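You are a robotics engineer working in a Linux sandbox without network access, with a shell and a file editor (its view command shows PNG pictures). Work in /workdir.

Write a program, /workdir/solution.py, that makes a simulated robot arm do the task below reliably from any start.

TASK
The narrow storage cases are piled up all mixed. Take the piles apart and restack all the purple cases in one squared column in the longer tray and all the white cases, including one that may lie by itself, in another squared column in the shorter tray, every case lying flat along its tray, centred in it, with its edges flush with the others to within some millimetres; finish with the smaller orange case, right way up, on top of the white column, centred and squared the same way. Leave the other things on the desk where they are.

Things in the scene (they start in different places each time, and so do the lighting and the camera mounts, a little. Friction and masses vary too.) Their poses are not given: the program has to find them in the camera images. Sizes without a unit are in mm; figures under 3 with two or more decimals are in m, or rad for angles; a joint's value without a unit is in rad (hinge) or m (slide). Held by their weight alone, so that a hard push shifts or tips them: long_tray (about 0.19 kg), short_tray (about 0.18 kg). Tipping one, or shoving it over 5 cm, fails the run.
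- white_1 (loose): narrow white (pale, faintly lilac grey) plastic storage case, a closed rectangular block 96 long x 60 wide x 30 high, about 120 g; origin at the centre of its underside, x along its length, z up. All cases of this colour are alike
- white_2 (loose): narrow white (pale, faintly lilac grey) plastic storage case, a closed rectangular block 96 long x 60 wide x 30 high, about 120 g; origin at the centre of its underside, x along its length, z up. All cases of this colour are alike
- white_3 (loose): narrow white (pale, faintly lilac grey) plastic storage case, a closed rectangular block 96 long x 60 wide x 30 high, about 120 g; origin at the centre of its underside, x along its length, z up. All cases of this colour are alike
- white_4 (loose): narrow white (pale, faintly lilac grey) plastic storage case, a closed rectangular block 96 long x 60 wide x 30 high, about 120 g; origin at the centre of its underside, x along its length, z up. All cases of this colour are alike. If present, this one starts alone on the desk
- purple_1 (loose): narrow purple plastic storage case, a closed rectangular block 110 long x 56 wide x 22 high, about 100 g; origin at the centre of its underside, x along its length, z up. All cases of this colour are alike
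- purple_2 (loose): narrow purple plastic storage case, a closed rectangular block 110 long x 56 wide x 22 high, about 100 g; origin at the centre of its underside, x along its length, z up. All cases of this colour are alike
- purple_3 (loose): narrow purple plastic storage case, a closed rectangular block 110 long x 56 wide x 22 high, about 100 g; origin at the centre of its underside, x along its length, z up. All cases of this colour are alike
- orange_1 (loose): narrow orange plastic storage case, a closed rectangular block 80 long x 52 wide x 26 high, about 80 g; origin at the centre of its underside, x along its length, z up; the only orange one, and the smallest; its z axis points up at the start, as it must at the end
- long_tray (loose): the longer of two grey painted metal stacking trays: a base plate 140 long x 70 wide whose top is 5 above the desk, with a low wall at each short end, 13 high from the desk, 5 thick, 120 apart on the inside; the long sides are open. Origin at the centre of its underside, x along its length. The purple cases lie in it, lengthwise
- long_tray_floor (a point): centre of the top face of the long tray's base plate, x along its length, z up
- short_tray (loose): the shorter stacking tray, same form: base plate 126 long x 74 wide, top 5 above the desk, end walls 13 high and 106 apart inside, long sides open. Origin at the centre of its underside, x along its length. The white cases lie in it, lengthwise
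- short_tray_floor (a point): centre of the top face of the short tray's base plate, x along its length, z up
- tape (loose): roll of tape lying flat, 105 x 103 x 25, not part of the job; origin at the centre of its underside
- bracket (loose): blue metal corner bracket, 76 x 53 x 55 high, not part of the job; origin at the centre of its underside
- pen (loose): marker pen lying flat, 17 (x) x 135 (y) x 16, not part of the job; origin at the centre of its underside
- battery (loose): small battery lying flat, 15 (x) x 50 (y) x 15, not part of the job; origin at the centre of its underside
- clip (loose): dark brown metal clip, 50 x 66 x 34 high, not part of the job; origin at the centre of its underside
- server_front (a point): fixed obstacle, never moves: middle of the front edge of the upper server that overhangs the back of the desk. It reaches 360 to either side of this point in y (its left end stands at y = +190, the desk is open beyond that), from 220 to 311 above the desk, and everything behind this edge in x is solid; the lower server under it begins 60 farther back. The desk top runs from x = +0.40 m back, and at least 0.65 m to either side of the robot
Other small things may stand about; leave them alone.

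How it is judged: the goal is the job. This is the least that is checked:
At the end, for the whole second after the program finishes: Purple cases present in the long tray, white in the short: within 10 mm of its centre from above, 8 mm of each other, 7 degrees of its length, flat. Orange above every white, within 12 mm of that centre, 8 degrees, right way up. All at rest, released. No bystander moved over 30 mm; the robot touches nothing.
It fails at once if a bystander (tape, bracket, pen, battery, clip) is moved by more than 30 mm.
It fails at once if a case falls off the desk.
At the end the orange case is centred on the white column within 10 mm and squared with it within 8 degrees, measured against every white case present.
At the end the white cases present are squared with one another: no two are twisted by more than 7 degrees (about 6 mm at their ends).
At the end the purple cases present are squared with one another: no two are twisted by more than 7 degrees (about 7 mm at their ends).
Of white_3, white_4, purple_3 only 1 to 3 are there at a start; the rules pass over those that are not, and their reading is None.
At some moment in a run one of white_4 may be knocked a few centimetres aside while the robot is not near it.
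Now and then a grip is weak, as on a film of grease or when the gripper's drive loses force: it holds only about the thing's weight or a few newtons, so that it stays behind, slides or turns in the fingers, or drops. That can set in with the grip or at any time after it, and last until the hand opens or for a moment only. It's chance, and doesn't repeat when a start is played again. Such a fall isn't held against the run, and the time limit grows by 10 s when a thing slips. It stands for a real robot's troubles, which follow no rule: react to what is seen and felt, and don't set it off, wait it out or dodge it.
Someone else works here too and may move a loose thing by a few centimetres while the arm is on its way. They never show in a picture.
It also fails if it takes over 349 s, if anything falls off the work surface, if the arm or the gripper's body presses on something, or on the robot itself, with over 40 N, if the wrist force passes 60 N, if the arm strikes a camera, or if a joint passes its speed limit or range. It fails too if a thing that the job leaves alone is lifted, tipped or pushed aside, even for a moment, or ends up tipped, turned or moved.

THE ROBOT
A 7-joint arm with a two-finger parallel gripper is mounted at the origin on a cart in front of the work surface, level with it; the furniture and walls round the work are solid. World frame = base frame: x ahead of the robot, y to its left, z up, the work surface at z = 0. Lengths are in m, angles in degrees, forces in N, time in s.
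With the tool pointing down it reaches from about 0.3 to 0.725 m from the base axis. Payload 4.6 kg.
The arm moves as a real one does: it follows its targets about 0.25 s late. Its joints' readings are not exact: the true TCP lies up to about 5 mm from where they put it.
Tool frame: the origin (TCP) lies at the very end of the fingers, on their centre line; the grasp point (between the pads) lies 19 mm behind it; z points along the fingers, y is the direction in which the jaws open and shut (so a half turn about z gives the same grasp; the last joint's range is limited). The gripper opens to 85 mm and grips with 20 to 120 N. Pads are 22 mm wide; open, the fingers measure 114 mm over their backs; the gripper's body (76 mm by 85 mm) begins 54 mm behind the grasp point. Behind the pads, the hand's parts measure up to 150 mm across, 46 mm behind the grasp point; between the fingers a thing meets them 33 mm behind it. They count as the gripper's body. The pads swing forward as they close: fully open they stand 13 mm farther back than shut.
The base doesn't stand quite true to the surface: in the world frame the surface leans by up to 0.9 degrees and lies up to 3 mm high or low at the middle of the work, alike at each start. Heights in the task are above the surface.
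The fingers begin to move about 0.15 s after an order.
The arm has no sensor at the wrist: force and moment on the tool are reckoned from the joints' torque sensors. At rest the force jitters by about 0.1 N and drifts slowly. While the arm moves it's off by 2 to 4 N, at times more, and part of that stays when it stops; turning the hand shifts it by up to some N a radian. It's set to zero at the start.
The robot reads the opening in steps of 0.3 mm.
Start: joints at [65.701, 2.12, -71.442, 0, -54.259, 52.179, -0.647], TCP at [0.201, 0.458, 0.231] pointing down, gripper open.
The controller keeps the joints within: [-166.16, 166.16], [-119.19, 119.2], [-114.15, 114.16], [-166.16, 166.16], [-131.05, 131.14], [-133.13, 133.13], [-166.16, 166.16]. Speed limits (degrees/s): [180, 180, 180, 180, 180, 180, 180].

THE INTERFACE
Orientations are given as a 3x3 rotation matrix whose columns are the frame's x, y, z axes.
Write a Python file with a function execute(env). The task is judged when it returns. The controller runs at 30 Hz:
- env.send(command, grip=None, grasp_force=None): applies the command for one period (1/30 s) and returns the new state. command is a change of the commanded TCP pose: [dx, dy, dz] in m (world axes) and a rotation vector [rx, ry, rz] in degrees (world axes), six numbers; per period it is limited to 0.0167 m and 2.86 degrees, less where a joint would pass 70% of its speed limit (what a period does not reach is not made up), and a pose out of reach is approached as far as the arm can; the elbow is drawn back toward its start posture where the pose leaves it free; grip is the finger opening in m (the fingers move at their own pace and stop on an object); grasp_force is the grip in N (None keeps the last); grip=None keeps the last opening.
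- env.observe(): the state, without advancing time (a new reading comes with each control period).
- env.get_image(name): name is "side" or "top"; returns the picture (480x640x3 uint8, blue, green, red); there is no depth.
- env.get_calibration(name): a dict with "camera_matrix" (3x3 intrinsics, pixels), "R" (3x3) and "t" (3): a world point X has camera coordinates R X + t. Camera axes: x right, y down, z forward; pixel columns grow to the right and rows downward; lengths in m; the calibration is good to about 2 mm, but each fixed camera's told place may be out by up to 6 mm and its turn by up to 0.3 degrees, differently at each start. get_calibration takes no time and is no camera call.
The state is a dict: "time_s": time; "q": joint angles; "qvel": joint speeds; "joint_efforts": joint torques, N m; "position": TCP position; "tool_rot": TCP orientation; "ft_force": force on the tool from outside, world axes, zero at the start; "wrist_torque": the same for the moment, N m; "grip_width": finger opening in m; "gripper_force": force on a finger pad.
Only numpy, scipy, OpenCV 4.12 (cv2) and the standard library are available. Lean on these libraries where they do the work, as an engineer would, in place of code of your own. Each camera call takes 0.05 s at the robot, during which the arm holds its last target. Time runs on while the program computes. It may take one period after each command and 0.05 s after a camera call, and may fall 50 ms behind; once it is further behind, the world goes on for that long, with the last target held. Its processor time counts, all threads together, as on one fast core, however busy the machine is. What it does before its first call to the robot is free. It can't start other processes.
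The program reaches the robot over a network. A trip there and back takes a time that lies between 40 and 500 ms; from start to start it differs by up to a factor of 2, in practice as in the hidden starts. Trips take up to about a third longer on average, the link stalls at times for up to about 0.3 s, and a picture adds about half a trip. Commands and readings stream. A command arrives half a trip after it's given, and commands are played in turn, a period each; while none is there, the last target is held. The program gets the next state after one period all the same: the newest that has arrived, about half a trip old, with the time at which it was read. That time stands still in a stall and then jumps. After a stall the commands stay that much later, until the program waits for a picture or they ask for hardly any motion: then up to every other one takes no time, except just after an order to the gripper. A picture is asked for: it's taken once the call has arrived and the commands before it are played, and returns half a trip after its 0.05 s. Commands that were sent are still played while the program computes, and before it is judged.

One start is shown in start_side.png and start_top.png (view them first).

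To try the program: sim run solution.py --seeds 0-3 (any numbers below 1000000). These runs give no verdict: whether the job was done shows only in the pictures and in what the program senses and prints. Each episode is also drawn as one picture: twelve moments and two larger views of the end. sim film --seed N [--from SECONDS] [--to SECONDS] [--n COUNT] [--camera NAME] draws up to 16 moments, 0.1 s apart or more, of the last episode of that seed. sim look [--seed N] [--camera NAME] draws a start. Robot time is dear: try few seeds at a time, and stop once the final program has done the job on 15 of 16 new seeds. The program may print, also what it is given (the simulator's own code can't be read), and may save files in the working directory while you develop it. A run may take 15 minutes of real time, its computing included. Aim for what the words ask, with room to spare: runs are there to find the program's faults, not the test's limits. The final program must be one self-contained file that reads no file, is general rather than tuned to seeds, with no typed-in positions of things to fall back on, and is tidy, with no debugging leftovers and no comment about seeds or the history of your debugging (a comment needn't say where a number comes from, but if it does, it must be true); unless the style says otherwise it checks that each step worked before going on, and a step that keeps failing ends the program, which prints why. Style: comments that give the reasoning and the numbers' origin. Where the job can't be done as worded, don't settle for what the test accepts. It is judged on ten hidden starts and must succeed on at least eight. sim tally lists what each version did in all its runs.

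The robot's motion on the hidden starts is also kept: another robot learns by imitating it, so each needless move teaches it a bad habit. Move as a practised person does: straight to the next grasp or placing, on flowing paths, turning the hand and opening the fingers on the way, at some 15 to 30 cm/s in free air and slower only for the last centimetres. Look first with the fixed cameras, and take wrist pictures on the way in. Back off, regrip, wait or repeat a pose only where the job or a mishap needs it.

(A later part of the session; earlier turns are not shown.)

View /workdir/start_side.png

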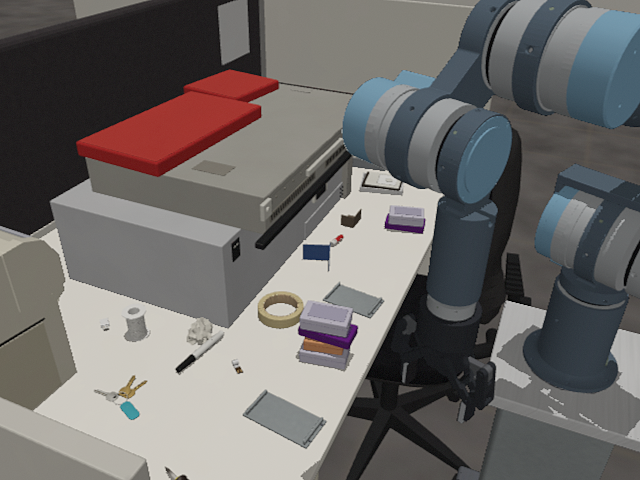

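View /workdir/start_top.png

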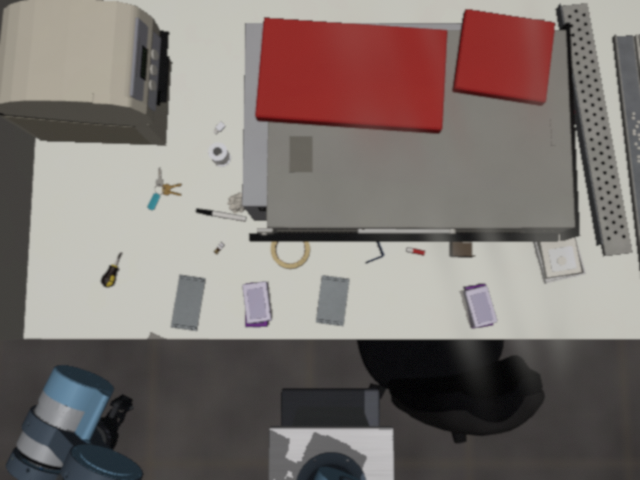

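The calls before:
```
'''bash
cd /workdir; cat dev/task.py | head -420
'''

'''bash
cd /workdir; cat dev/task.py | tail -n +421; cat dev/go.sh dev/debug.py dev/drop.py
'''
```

```text


# ---------------------------------------------------------------- the arm

PERIOD = 1 / 30
OPEN = 0.085
# The lightest grip: it still holds many times a case's weight.
GRIP_FORCE = 20.0
FIRM_SQUEEZE = 0.01     # the jaws are sent this far into a case: if it slips out, they show it
CRUISE, CLIMB, APPROACH, CREEP = 0.28, 0.18, 0.09, 0.03    # m/s
FEEL = 0.003            # m/s; touching the desk at 4 mm/s gave up to 30 N
TURN_RATE = np.radians(60)      # the controller allows 86 degrees a second
CLEARANCE = 0.028       # over things; rounding a path's corners uses up to 12 mm of it
CRUISE_HEIGHT = 0.07    # above the tallest bystander, the 55 mm bracket
# The arm's contact stiffness measured 25-50 N/mm and its readings arrive too late to stop
# it, so the grip is eased for setting down: a case that touches early then slides in the
# pads. The pad force measured 38 N per mm of squeeze, and this much leaves about 11 N.
EASED_SQUEEZE = 0.00024
RELEASE_GAP = 0.0005    # about the error in the desk's height from place to place
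BUMP = 15.0             # N; in free motion the force reading wandered by up to 9 N
DOWN = np.diag([1.0, -1.0, -1.0])    # the tool's axes in those of a case that it holds


def upright(yaw):
    """The tool's axes when it points down with its jaws across a length at this yaw."""
    return spin(half_turn(yaw)) @ DOWN


def hand_boxes(point, axes, opening):
    """Fingers, linkage, body, forearm and wrist as boxes.

    The hand's sizes are the task's; forearm and wrist were read off pictures.
    """
    half = opening / 2
    # A pad swings on a link; one of 57 mm gives the task's 13 mm between shut and open.
    tip = 0.0567 - np.sqrt(0.057 ** 2 - (half - 0.0055) ** 2)
    parts = [(0, 0.073, 0.18, 0.076, 0.085), (0, 0.18, 0.345, 0.075, 0.075), (0, 0.345, 0.45, 0.16, 0.16)]
    for sign in (-1, 1):
        parts += [(sign * (half + 0.00725), tip, 0.06, 0.022, 0.0145),
                  (sign * (half + 0.014), tip + 0.038, 0.11, 0.036, 0.038)]
    return [Box("hand", point + axes @ (0, y, -(low + high) / 2), axes, (long, wide, high - low))
            for y, low, high, long, wide in parts]


class Mishap(Exception):
    """A step did not work out; the scene needs a fresh look."""


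class Bump(Mishap):
    """The hand has met something."""


class Arm:
    """Smooth, guarded moves. Poses are in the desk frame as the cameras see it."""

    def __init__(self, env):
        self.env, self.state = env, env.observe()
        self.sent = self.read()    # the last commanded pose, as the joints count it
        self.held_width = None
        # Arm and cameras disagree by some millimetres: by a shift, and by a stretch along the
        # desk. Each gripped case, being centred between the jaws, measures that. The priors
        # reflect the errors that the task allows.
        self.information, self.evidence = np.diag(np.array([0.004, 0.004, 0.008]) ** -2), np.zeros(3)

    def read(self):
        return (DESK_LEAN.T @ (self.state["position"] - DESK_ORIGIN),
                DESK_LEAN.T @ self.state["tool_rot"])

    def offset(self, point):
        x, y, stretch = np.linalg.solve(self.information, self.evidence)
        return np.array([x, y + stretch * point[1], 0.0])

    def learn_offset(self, case):
        """Take in one measurement of the offset, unless it is too far out to be believed."""
        point, axes = self.read()
        jaw, noise = axes[:, 1], 0.0013
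        row, value = np.array([jaw[0], jaw[1], jaw[1] * point[1]]), (point - case.centre) @ jaw
        scatter = np.sqrt(row @ np.linalg.solve(self.information, row) + noise ** 2)
        print("   e", np.round(1e3 * value, 1), (1e3 * self.offset(point) @ jaw).round(1))  # DEBUG
        if abs(value - self.offset(point) @ jaw) < 3 * scatter:
            self.information += np.outer(row, row) / noise ** 2
            self.evidence += row * value / noise ** 2

    @property
    def pose(self):
        point, axes = self.read()
        return point - self.offset(point), axes

    @property
    def target(self):
        return self.sent[0] - self.offset(self.sent[0]), self.sent[1]

    def send(self, point, axes, grip=None):
        turn = Rotation.from_matrix(axes @ self.sent[1].T).as_rotvec(degrees=True)
        command = [*DESK_LEAN @ (point - self.sent[0]), *DESK_LEAN @ turn]
        self.state = self.env.send(command, grip, None if grip is None else GRIP_FORCE)
        self.sent = point, axes

    def wait(self, seconds, grip=None):
        for _ in range(round(seconds / PERIOD)):
            self.send(*self.sent, grip)
            grip = None

    def spread(self, opening):
        """See that the empty fingers stand at this opening; they need under a second."""
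        for _ in range(60):
            if abs(self.state["grip_width"] - opening) < 0.002:
                return
            self.wait(PERIOD, opening)
        raise Trouble("the fingers do not move")

    def holding(self):
        return abs(self.state["grip_width"] - self.held_width) < 0.005

    def move(self, legs, axes=None, opening=None, limit=BUMP):
        """Pass through (point, speed) legs in one flowing motion.

        On the way the hand turns to `axes` and the fingers go to `opening`.
        """
        points = np.array([self.sent[0]] + [point + self.offset(point) for point, _ in legs])
        steps = np.diff(points, axis=0)
        times = np.linalg.norm(steps, axis=1) / [speed for _, speed in legs] + 1e-4
        start = self.sent[1]
        turn = Rotation.from_matrix((start if axes is None else axes) @ start.T).as_rotvec()
        # The hand turns while it travels sideways, not while it is down beside a case.
        share = np.linalg.norm(steps[:, :2], axis=1) + 1e-6
        share /= share.sum()
        times = np.maximum(times, share * np.linalg.norm(turn) / TURN_RATE)
        knots = np.c_[points, np.r_[0, np.cumsum(share)]]
        clock = np.arange(-5 * PERIOD, times.sum() + 6 * PERIOD, PERIOD)
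        path = np.stack([np.interp(clock, np.r_[0, np.cumsum(times)], column) for column in knots.T], 1)
        # Smoothing in time rounds the corners and eases the start and the stop.
        path = gaussian_filter1d(path, 2.2, axis=0, mode="nearest", radius=5)
        before = self.state["ft_force"]
        for *point, done in path[1:]:
            self.send(np.array(point), rotation(done * turn) @ start, opening if done > 0.2 else None)
            if self.held_width and not self.holding():
                raise Mishap("the case slipped out of the fingers")
            # Shutting jaws press a case down, so a drop in the upward force is no contact.
            force = self.state["ft_force"] - before
            if np.linalg.norm(force[:2]) > max(limit, BUMP) or force[2] > limit:
                self.give_way()
                raise Bump(f"the hand met {np.linalg.norm(force):.0f} N")

    def give_way(self):
        """Take the target back to where the arm last reported to be."""
        goal = self.read()[0]
        while (distance := np.linalg.norm(goal - self.sent[0])) > 1e-5:
            self.send(self.sent[0] + (goal - self.sent[0]) * min(1, 0.01 / distance), self.sent[1])

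    def fly(self, goal, axes, obstacles, hang=0.0, opening=None):
        """Go to `goal` over the lowest arch that clears the obstacles.

        `hang` is how far a held case, or a finger of the tilted hand, reaches below the TCP.
        """
        start = self.target[0]
        length = np.linalg.norm((goal - start)[:2]) + 1e-6
        ahead = np.r_[(goal - start)[:2] / length, 0]
        across = np.cross(UP, ahead)
        marks = [(0.0, max(start[2], CLEARANCE + hang)), (length, max(goal[2], CLEARANCE + hang))]
        if length > 0.12:
            marks += [(0.06, CRUISE_HEIGHT + hang), (length - 0.06, CRUISE_HEIGHT + hang)]
        for box in obstacles:
            # The open fingers, like a held case, reach about 6 cm from the hand's axis.
            middle, reach = (box.centre - start) @ ahead, box.extent(ahead) + 0.06 + 0.02
            if (abs((box.centre - start) @ across) < box.extent(across) + 0.08
                    and -reach < middle < length + reach):
                marks += [(np.clip(middle + side * reach, 0, length), box.top + CLEARANCE + hang)
                          for side in (-1, 1)]
        # The arch is the upper side of the marks' convex hull, which runs anticlockwise.
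        marks = np.array(marks + [(0.0, -1.0), (length, -1.0)])
        ring = list(ConvexHull(marks / (length, 1)).vertices)
        first = ring.index(len(marks) - 2)
        arch = marks[(ring[first:] + ring[:first])[:1:-1]]
        points = [start, *(np.r_[(start + s * ahead)[:2], z] for s, z in arch), goal]
        self.move([(b, CRUISE if np.linalg.norm((b - a)[:2]) > 0.01 else CLIMB if b[2] > a[2] else APPROACH)
                   for a, b in itertools.pairwise(points)], axes, opening)


# ---------------------------------------------------------------- the job

# How far the TCP goes below a case's lid. Half open, the fingertips stand about 5 mm
# behind the TCP, so they end 8 mm or more above the case underneath.
GRIP_DEPTH = {"white": 0.025, "purple": 0.019, "orange": 0.022}
# A case counts as seated within these; the job allows 8 mm and 7 degrees between cases.
SEATED_OFF, SEATED_TURN = 0.0055, np.radians(3.5)
# The jaws themselves square up a slight slant. The hand leans with a steeper one, as far as
# its linkage stays off the desk; beyond that a case counts as standing on edge.
SLIGHT, ON_EDGE = np.radians(8), np.radians(50)
TIME_LIMIT = 349.0
# Like its start, this place near the arm's inner limit of reach hides nothing from either
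# camera. Farther to the right the hand would meet the back of a chair.
DRAWN_IN = np.array([0.31, -0.08, 0.2])


# Fixed things beside the work that a tilted or outstretched arm could meet: the desk, the two
# servers (their front was measured in the top picture, the rest is the task's) and the chair.
FURNITURE = [Box("furniture", np.array(centre), np.eye(3), size) for centre, size in (
    ((0.7, 0.0, -0.05), (0.6, 1.4, 0.1)), ((0.8, -0.15, 0.2655), (0.4, 0.76, 0.091)),
    ((0.86, -0.15, 0.11), (0.4, 0.76, 0.22)), ((0.22, -0.38, 0.2), (0.2, 0.32, 0.5)))]


@dataclass
class Grasp:
    point: np.ndarray
    axes: np.ndarray
    opening: float


class Job:
    def __init__(self, env):
        self.env, self.arm, self.scene = env, Arm(env), Scene()
        self.cameras = {name: Camera(name, env.get_calibration(name)) for name in ("top", "side")}
        self.home = self.arm.target[0]
        self.scene.first_look(self.view("top"), self.view("side"))
        print([[b.kind[0] for b in p] + [p[0].centre[1].round(2).item()] for p in self.scene.piles()])  # DEBUG
        sites = [box.centre[1] for box in self.scene.things]
        self.row = min(sites), max(sites) + 0.005
        self.rear = max(box.corners[:, 0].max() for box in self.scene.things)
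        self.lone = [case for case in self.scene.cases if [case] in self.scene.piles()]

    def view(self, name):
        image = self.env.get_image(name)
        self.arm.state = self.env.observe()
        view = View(self.cameras[name], image, hand_boxes(*self.arm.pose, self.arm.state["grip_width"]))
        REC(self, name, image, view)  # DEBUG
        return view

    # ------------------------------------------------------------ planning

    def room(self, boxes, ignore):
        """How far the boxes stay from everything but the case `ignore`, up to 1 cm."""
        solids = FURNITURE + [box for box in self.scene.things if box is not ignore]
        for tray in self.scene.trays:
            for sign in (-1, 1):    # the end walls: 5 thick and 13 high, 5 in from the ends
                wall = (sign * (tray.size[0] / 2 - 0.0075), 0, 0.004)
                solids.append(Box("wall", tray.centre + tray.axes @ wall, tray.axes,
                                  (0.005, tray.size[1], 0.013)))
        low, high = (np.array([bound(box.corners, axis=0) for box in solids]) for bound in (np.min, np.max))
        least = 0.01
        for box in boxes:
            near = ((low < box.corners.max(0) + 0.01) & (high > box.corners.min(0) - 0.01)).all(1)
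            least = min([least] + [box.gap(solids[k]) for k in np.flatnonzero(near)])
        return least

    def grasp(self, case, itself=None):
        """The plainest grasp across the case's width that touches nothing else, or None.

        If `case` is only imagined at its pose, `itself` is the one on the map.
        """
        if case.tilt > ON_EDGE:
            return None
        square = case.axes @ DOWN * ((1, 1, 1) if case.axes[2, 2] > 0 else (1, -1, -1))
        square = square * ((1, 1, 1) if square[0, 0] >= 0 else (-1, -1, 1))
        if case.tilt < SLIGHT:
            attitudes = [upright(case.yaw)]
        else:
            level = np.cross(UP, square[:, 1])
            level *= np.sign(level @ square[:, 0]) / np.linalg.norm(level)
            attitudes = [square, np.c_[level, square[:, 1], np.cross(level, square[:, 1])]]
        length, width, height = case.size
        # Positions are good to about 2 mm: take 6 mm of room if there is that much.
        for margin, axes, along, shallower, opening in itertools.product(
                (0.006, 0.003), attitudes, (0, 0.15, -0.15, 0.3, -0.3), (0, 0.005),
                (OPEN, width + 0.016, width + 0.009)):
            point = (case.centre + along * length * square[:, 0]
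                     + (GRIP_DEPTH[case.kind] - shallower - height / 2) * axes[:, 2])
            # Shutting, the pads swing forward, so they need room at both openings.
            if all(self.room(hand_boxes(point, axes, gap), itself or case) > margin for gap in (opening, width)):
                return Grasp(point, axes, opening)
        return None

    def aim(self, case):
        """Where a case belongs: on its column, along its tray."""
        tray = self.scene.tray(case.kind)
        column = [tray] + [box for box in self.scene.over(tray) if box is not case]
        middle = np.mean([box.centre for box in column], axis=0)
        return flat_box(case.kind, *middle[:2], column[-1].top, tray.yaw)

    def parking_place(self, case):
        """The clear place in the trays' row with the shortest way there and on, or None."""
        x = np.mean([tray.centre[0] for tray in self.scene.trays])
        others = [box for box in self.scene.things if box is not case]
        places = []
        for y in np.arange(*self.row, 0.01):
            room = min(abs(box.centre[1] - y) - box.extent(np.array([0, 1, 0])) for box in others)
            way = abs(y - case.centre[1]) + abs(y - self.scene.tray(case.kind).centre[1])
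            # The open hand needs 75 mm to either side; 25 mm more are to spare.
            places.append((-min(room, 0.1), round(way, 2), abs(y - case.centre[1]), y))
        # With the jaws only just wider than the case, the fingers need 50 mm.
        return flat_box(case.kind, x, min(places)[-1], 0.0, 0.0) if -min(places)[0] > 0.055 else None

    def waiting(self):
        """The cases that are not yet in their final places."""
        waiting = self.scene.cases
        whites = sum(box.kind == "white" for box in waiting)
        for kind in ("purple", "white"):
            tray = self.scene.tray(kind)
            column = [tray]
            for case in self.scene.over(tray):
                due = "orange" if kind == "white" and len(column) > whites else kind
                middle = np.mean([box.centre for box in column], axis=0)
                if (case.kind != due or np.linalg.norm((case.centre - middle)[:2]) > SEATED_OFF
                        or max(abs(half_turn(case.yaw - tray.yaw)), case.tilt) > SEATED_TURN):
                    break
                column.append(case)
                waiting.remove(case)
        return waiting

    def choices(self):
        """The moves that would help, best first, as (case, whether it has to be parked)."""
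        waiting, hand = self.waiting(), self.arm.target[0]
        # A case is in the way on a tray, or beside it where the fingers come down.
        in_way = {tray: [case for case in waiting if case.gap(
            Box("room", tray.centre, tray.axes, (tray.size[0], 0.11, 2 * TALLEST))) < 0]
            for tray in self.scene.trays}
        moves = []
        for case in waiting:
            park = (any(box is not case for box in in_way[self.scene.tray(case.kind)])
                    or case.kind == "orange" and any(box.kind == "white" for box in waiting))
            astray = case.tilt > LEVEL or any(case in cases for cases in in_way.values())
            if not self.scene.over(case) and (not park or astray or self.scene.under(case)):
                # Parking waits until there is most room. The lone white case waits too: it may
                # be knocked at any time, and every case above it would have to come off again.
                # Otherwise near cases go first, and high ones, which later flights must clear.
                lone = case.kind == "white" and any(case.overlap(box) > 0 for box in self.lone)
                rank = park - 2 if astray else 2 if lone else park
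                moves.append((rank, np.linalg.norm((case.centre - hand)[:2]) - 2 * case.top, case, park))
        return [move[2:] for move in sorted(moves, key=lambda move: move[:2])]

    # ------------------------------------------------------------ picking and placing

    def pick(self, case, grasp):
        """Grip a case. Returns its pose in the tool's frame."""
        arm, scene = self.arm, self.scene
        hover = GRIP_DEPTH[case.kind] + 0.018
        arm.fly(grasp.point - hover * grasp.axes[:, 2], grasp.axes, scene.things,
                hang=0.06 * abs(grasp.axes[2, 1]), opening=grasp.opening)

        # The last look is from just above, since things may be moved while the arm is on its way.
        side = self.view("side")
        scene.track([side], [case])
        scene.sharpen(case, [side])
        LOG("A", case, side, scene)  # DEBUG
        grasp = self.grasp(case)
        if not grasp or scene.over(case) or not scene.confirmed(case, side):
            raise Mishap(f"the {case.kind} case is not where it was")
        print("   grasp", (1e3 * case.axes.T @ (grasp.point - case.centre)).round(), grasp.opening)  # DEBUG
        arm.spread(grasp.opening)
        self.descend(grasp.point, grasp.axes, hover, APPROACH, BUMP)
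        arm.wait(0.17)    # the arm trails its target; the jaws must not shut before it is there

        width = case.size[1]
        for _ in range(3):
            arm.wait(0.55, grip=width - FIRM_SQUEEZE)
            side = self.view("side")    # comes back, with a fresh reading, once the jaws have shut
            print("   force", round(arm.state["gripper_force"], 1), arm.state["ft_force"].round(1))  # DEBUG
            if abs(arm.state["grip_width"] - width) > 0.004:
                raise Mishap(f"the jaws shut to {1000 * arm.state['grip_width']:.0f} mm "
                             f"on the {case.kind} case")
            if arm.state["gripper_force"] > 0.7 * GRIP_FORCE:
                break
            print(f"{arm.state['time_s']:.1f} s: the grip feels weak; gripping again")
            arm.wait(0.4, grip=grasp.opening)
        else:
            raise Mishap("the grip stays weak")
        arm.held_width = arm.state["grip_width"]

        # The jaws have centred the case and turned it square, except about their own axis.
        point, axes = arm.pose
        jaw, level = axes[:, 1], case.tilt < LEVEL
        length = case.axes[:, 0] - jaw * (case.axes[:, 0] @ jaw)
        length *= np.sign(length @ axes[:, 0]) / np.linalg.norm(length)
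        case.axes = np.c_[length, jaw, np.cross(length, jaw)] @ DOWN
        case.centre = case.centre + jaw * ((point - case.centre) @ jaw)
        if level:
            scene.sharpen(case, [side], leeway(0.005, 0.005, yaw=1), turn=0)
            LOG("B", case, side, scene)  # DEBUG
            arm.learn_offset(case)
            point = arm.pose[0]
        return Box(case.kind, axes.T @ (case.centre - point) * (1, 0, 1), axes.T @ case.axes)

    def descend(self, point, axes, height, speed, limit):
        """Come in to `point` along the fingers, making any correction on the way down."""
        aside = np.cross(point - self.arm.target[0], axes[:, 2])
        # A few millimetres can be made up while descending; more is done at full height.
        above = point - axes[:, 2] * (height - 0.008 * (np.linalg.norm(aside) < 0.006))
        self.arm.move([(above, APPROACH), (point - 0.004 * axes[:, 2], APPROACH), (point, speed)],
                      axes, limit=limit)

    def place(self, case, held, spot):
        """Carry a case, whose pose in the tool's frame is `held`, to a spot or else to its tray."""
        arm, scene = self.arm, self.scene
        # One that hangs askew is levelled on the desk first, where it can upset nothing.
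        if not spot and held.tilt > SLIGHT:
            spot = self.parking_place(case)
        goal, origin = spot or self.aim(case), flat_box(case.kind, *case.centre[:2], scene.floor(case), case.yaw)
        hang = held.centre[2] + held.extent(UP)
        # At this height the fingertips would clear the case even if it dropped on the way in.
        hover = case.size[2] + max(0.002, hang - 0.006)
        hang = max(hang, arm.pose[0][2] - case.bottom)
        scene.lose(case)
        axes = upright(goal.yaw)
        arm.fly(goal.centre - axes @ held.centre + hover * UP, axes, scene.things, hang)
        arm.wait(0.17)    # let the arm all but catch up

        # Measure the held case and its column in one picture, so that the camera's errors cancel.
        side = self.view("side")
        point, axes = arm.pose
        arm.wait(PERIOD, grip=case.size[1] - EASED_SQUEEZE)
        # The picture is older than the reading: the arm then trailed about twice as far.
        point = 2 * point - arm.target[0]
        self.measure_held(case, held.moved(point, axes, np.zeros(3)), side)
        LOG("C", case, side, scene)  # DEBUG
        print("   grip", (1e3 * held.centre).round(1), (1e3 * axes.T @ (case.centre - point)).round(1), round(np.degrees(case.tilt), 1))  # DEBUG
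        if not arm.holding() or not scene.confirmed(case, side):
            raise Mishap("the case slipped out of the fingers")
        # Only its place along the jaws is taken: if it has slid down, it will be pushed back up.
        held.centre[0] = (case.centre - point) @ axes[:, 0]
        side.hand.append(case.moved())
```

```text
        scene.track([side], [] if spot else [scene.tray(case.kind)])
        if not spot:
            column = scene.over(scene.tray(case.kind))
            if any(box in self.waiting() or not scene.confirmed(box, side) for box in column):
                arm.wait(PERIOD, grip=case.size[1] - FIRM_SQUEEZE)
                spot = self.parking_place(case) or origin
                scene.add(case)
                self.place(case, held, spot)
                raise Mishap(f"the {TRAY_FOR[case.kind]}'s column has been upset")
            goal = self.aim(case)
        elif self.room(hand_boxes(goal.centre, axes, OPEN), case) < 0.005:
            goal = self.parking_place(case) or goal

        axes = upright(goal.yaw)
        point = goal.centre - axes @ held.centre + RELEASE_GAP * UP
        opening = next((opening for opening in (OPEN, case.size[1] + 0.016)
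                        if self.room(hand_boxes(point, axes, opening), case) > 0.005), case.size[1] + 0.007)
        # The eased grip gives way at about 28 N, so only more than that is a mishap.
        self.descend(point, axes, hover, CREEP, 40.0)
        arm.wait(0.1)
        arm.held_width = None
        print("   eased", round(arm.state["gripper_force"], 1))  # DEBUG
        arm.wait(0.35, grip=opening)

        side = self.view("side")
        case.take_pose(goal)
        scene.add(case)
        scene.track([side], [case])
        seen = case.moved()
        refine([seen], [side], [box for box in scene.things if box is not case], leeway(0.003, 0.002, yaw=2))
        LOG("D", seen, side, scene, case)  # DEBUG
        print("   placed off", (1e3 * (seen.centre - goal.centre)).round(1), round(np.degrees(seen.yaw - goal.yaw), 1), arm.state["ft_force"].round(1))  # DEBUG
        if not scene.confirmed(case, side):
            raise Mishap(f"the {case.kind} case did not come to rest where it was put")
        if not joints(case, scene.things):    # on its like, a case shows too little outline
            arm.learn_offset(seen)

    def measure_held(self, case, expected, side):
        """Fit a held case, which may have slid or turned between the pads."""
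        jaw = expected.axes[:, 1]
        case.take_pose(search([expected], [side], self.scene.things, 0.024, 0, toll=300)[1][0])
        # One camera cannot tell depth, but the jaws can: the case lies midway between them.
        sight = case.centre - side.camera.centre
        case.centre = case.centre + sight * ((expected.centre - case.centre) @ jaw) / (sight @ jaw)
        refine([case], [side], self.scene.things, leeway(0.008, 0.001, 0.008, 0.3, 6, 0.5),
               frame=expected.axes, priors=[expected])

    # ------------------------------------------------------------ after a mishap

    def shoves(self, case, tidily):
        """Ways to shift a case with the shut fingertips, as (start, end, whether to press on it).

        `tidily` allows only tipping it over on to clear desk.
        """
        def level(direction):
            return np.r_[direction[:2], 0] / np.linalg.norm(direction[:2])

        if case.tilt > np.radians(70):
            # Push its top over. Toward its underside leaves the lid up, as the orange one needs.
            for clear, sign in itertools.product((True, False), (-1,) if case.kind == "orange" else (-1, 1)):
                ahead = sign * level(case.axes[:, 2])
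                landing = case.moved((case.extent(UP) + case.size[2] / 2) * ahead, rotation(np.cross(UP, ahead) * np.pi / 2))
                if self.room([landing], case) > 0 if clear else not tidily:
                    top = np.r_[case.centre[:2], case.top - 0.012]
                    yield top - (case.size[2] / 2 + 0.025) * ahead, top + 0.02 * ahead, False
        if tidily:
            return
        if case.tilt < SLIGHT:
            # It lies too close to something: draw it away by its lid, if possible until it can
            # be gripped, but not toward the desk's edge or the bystanders behind the row.
            for enough, distance, axis, sign in itertools.product(
                    (True, False), (0.02, 0.035, 0.05), (1, 0), (-1, 1)):
                ahead = sign * level(case.axes[:, axis])
                there = case.moved(distance * ahead)
                if (DESK_X[0] + 0.03 < there.centre[0]
                        and there.corners[:, 0].max() < max(self.rear, case.corners[:, 0].max() + 0.005)
                        and self.room([there.moved(0.004 * UP)], case) > 0.003
                        and (not enough or self.grasp(there, case))):
                    lid = case.centre + 0.016 * ahead + case.size[2] / 2 * UP
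                    yield lid, lid + (distance + 0.005) * ahead, True
        # It leans on something: slide it along its length, and it slips down.
        for sign in (1, -1):
            ahead = sign * level(case.axes[:, 0])
            end = case.centre - case.extent(ahead) * ahead - 0.004 * UP
            if case.centre[0] + 0.025 * ahead[0] > DESK_X[0] + 0.03:
                yield end - 0.025 * ahead, end + 0.013 * ahead, False

    def free(self, case, tidily=False):
        """Shift a case that the jaws cannot get at. Returns False if the fingers cannot either."""
        arm = self.arm
        for (start, end, press), turn in itertools.product(self.shoves(case, tidily), (0, np.pi / 2)):
            axes = upright(np.arctan2(*(end - start)[1::-1]) + turn)
            if self.room(hand_boxes(start, axes, 0) + hand_boxes(end, axes, 0), case) > 0.003:
                break
        else:
            return False
        print(f"{arm.state['time_s']:.1f} s: the jaws cannot get at the {case.kind} case; shifting it")
        print("   shove", start.round(3), end.round(3), press)  # DEBUG
        arm.fly(np.r_[start[:2], case.top + 0.02], axes, self.scene.things, opening=0.0)
        arm.spread(0.0)
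        if press:
            # The pads' friction is greater than the desk's, so the case follows them.
            arm.move([(start + 0.004 * UP, CREEP)])
            arm.wait(0.5)
            with contextlib.suppress(Bump):
                arm.move([(start - 0.005 * UP, FEEL)], limit=3.0)
            arm.wait(0.3)
            arm.move([(arm.target[0] + end - start, CREEP)], limit=30.0)
        else:
            arm.move([(start, APPROACH / 2)])
            arm.wait(0.2)
            arm.move([(end, APPROACH / 2)])
        arm.wait(0.4)
        self.scene.lose(case)
        return True

    def stayed_behind(self):
        """After a slip, see from where the hand is whether the case just stayed on its pile."""
        scene = self.scene
        if len(scene.missing) != 1:
            return False
        side, case = self.view("side"), scene.missing[0].moved()
        scene.sharpen(case, [side])
        shown, colour, edges = side.agreement(case, scene.things)
        if shown < 0.5 or colour < 0.65 or edges < 0.8 or abs(case.bottom - scene.floor(case)) > 0.003:
            return False
        scene.add(case)
        return True

    def back_off(self):
        """Let go, and lift the hand clear of wherever a case may have landed."""
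        arm = self.arm
        arm.held_width = None
        # Just a little wider, since a neighbour may be close behind a finger.
        arm.wait(PERIOD, grip=min(arm.state["grip_width"] + 0.012, OPEN))
        point, axes = arm.target
        height = max([box.top for box in self.scene.things
                      if np.linalg.norm((box.centre - point)[:2]) < 0.15], default=0) + 0.08
        with contextlib.suppress(Bump):
            arm.move([(point - axes[:, 2] * max(height - point[2], 0.02), CLIMB)])

    def look_again(self):
        """Withdraw the hand from both cameras' views, and look at everything."""
        arm = self.arm
        here, axes = arm.target
        goal = min(self.home, DRAWN_IN, key=lambda point: np.linalg.norm(point - here))
        arm.fly(goal, upright(np.arctan2(axes[1, 0], axes[0, 0])), self.scene.things, opening=OPEN)
        for afresh in (False, True, True):
            self.scene.look_again(self.view("top"), self.view("side"), afresh)
            print("looked", [[b.kind[0] + str(round(np.degrees(b.tilt)) or "") for b in p] for p in self.scene.piles()], "missing", [b.kind for b in self.scene.missing])  # DEBUG
            if not self.scene.missing:
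                return
        raise Trouble(f"a {self.scene.missing[0].kind} case is nowhere to be seen")

    # ------------------------------------------------------------ the whole job

    def advance(self):
        """Make the best move that can be made. Returns whether a case was carried."""
        choices = self.choices()
        for case, park in choices:
            spot = self.parking_place(case) if park else None
            if (grasp := self.grasp(case)) and (spot or not park):
                print(round(self.arm.state["time_s"], 1), case.kind, "park" * park)  # DEBUG
                self.place(case, self.pick(case, grasp), spot)
                return True
            # A case on edge must be tipped over anyway, but one that is hemmed in may come
            # free by itself as its neighbours are taken.
            if case.tilt > ON_EDGE and self.free(case, tidily=True):
                return False
        if not any(self.free(case) for case, _ in choices if not self.grasp(case)):
            raise Trouble("none of the remaining cases can be reached, or there is no room to park one")
        return False

    def run(self):
        failures = 0
        while self.arm.state["time_s"] < TIME_LIMIT - 20:
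            if not self.waiting():
                self.look_again()    # the columns may have been disturbed since they were built
                if not self.waiting():
                    return
            try:
                if self.advance():
                    failures = 0
                    continue
                reason = "a case could not be worked free"
            except Mishap as mishap:
                reason = mishap
                print(f"{self.arm.state['time_s']:.1f} s: {mishap}; looking again")
            failures += 1
            self.back_off()
            if failures == 7:
                raise Trouble(f"seven tries in a row failed, the last because {reason}")
            if failures > 1 or not self.stayed_behind():
                self.look_again()
        raise Trouble("the time is up")


def execute(env):
    try:
        Job(env).run()
        print("Done: both columns stand squared in their trays.")
    except (Trouble, Mishap) as trouble:
        print(f"Stopped: {trouble}.")
#!/bin/bash
cd /workdir; cat dev/vision.py dev/task.py dev/debug.py $EXTRA > dbg.py
for s in "$@"; do rm -f data/last.pk; sim run dbg.py --seeds $s-$s > data/r$s.txt; [ -f data/last.pk ] && mv data/last.pk data/r$s.pk; grep -vE '^       ([ABCDT] |e |lag|grip|placed|force|eased|grasp)|^1 run|printed:|drawn' data/r$s.txt | sed -E ':a;N;$!ba;s/\n    ([0-9.]+ (white|purple|orange) ?(park)?)/ | \1/g'; done

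import pickle as _pk, copy as _cp, time as _tm
_R=[];_S=[]
def REC(job,name,image,view):
    f=lambda L:[(b.kind,b.centre.copy(),b.axes.copy(),b.size) for b in L]
    c=view.camera
    _R.append(dict(name=name,image=cv2.imencode('.png',_crop(image,c))[1],t=job.arm.state['time_s'],state=job.arm.state,things=f(job.scene.things),hand=f(view.hand),cam=(c.centre,c.axes),tint=c.tray_tint,missing=f(job.scene.missing),cal=job.env.get_calibration(name)))
def LOG(tag,box,view,scene,skip=None):
    print('  ',tag,(1e3*box.centre).round(1),round(np.degrees(box.yaw),1),np.round(view.agreement(box,[b for b in scene.things if b is not skip]),2))
_ex=execute
def execute(env):
    np.set_printoptions(suppress=True)
    key=int(abs(env.get_calibration('top')['t'][0])*1e7)
    send=Arm.send
    def s2(self,*a,**k):
        send(self,*a,**k); s=self.state; _S.append([s['time_s'],*self.sent[0],*self.read()[0],*s['ft_force'],s['grip_width'],s['gripper_force']])
    Arm.send=s2
    try: _ex(env)
    finally: _pk.dump((_R,np.array(_S)),open(f'/workdir/data/last.pk','wb'))
def _crop(im,c):
    o=np.zeros_like(im); o[c.window]=im[c.window]; return o
import random as _rn
_fly=Arm.fly; _n=[0]; _used=set()
def _f(self,goal,axes,obstacles,hang=0.0,opening=None):
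    if self.held_width and _n[0]<3 and _rn.random()<.55:
        _n[0]+=1; a=self.target[0][1]; yy=a+_rn.uniform(.1,.95)*(goal[1]-a); send=self.send; done=[]
        def s(p,ax,grip=None):
            if not done and (p[1]-yy)*(goal[1]-a)>0: done.append(1); grip=self.held_width+.0006; print('INJECT',round(self.state['time_s'],1),p.round(3)); self._k=6
            elif done and self._k>0:
                self._k-=1
                if self._k==0: grip=self.held_width-.01
            Arm.send(self,p,ax,grip)
        self.send=s
        try: return _fly(self,goal,axes,obstacles,hang,opening)
        finally: del self.send
    return _fly(self,goal,axes,obstacles,hang,opening)
Arm.fly=_f
```

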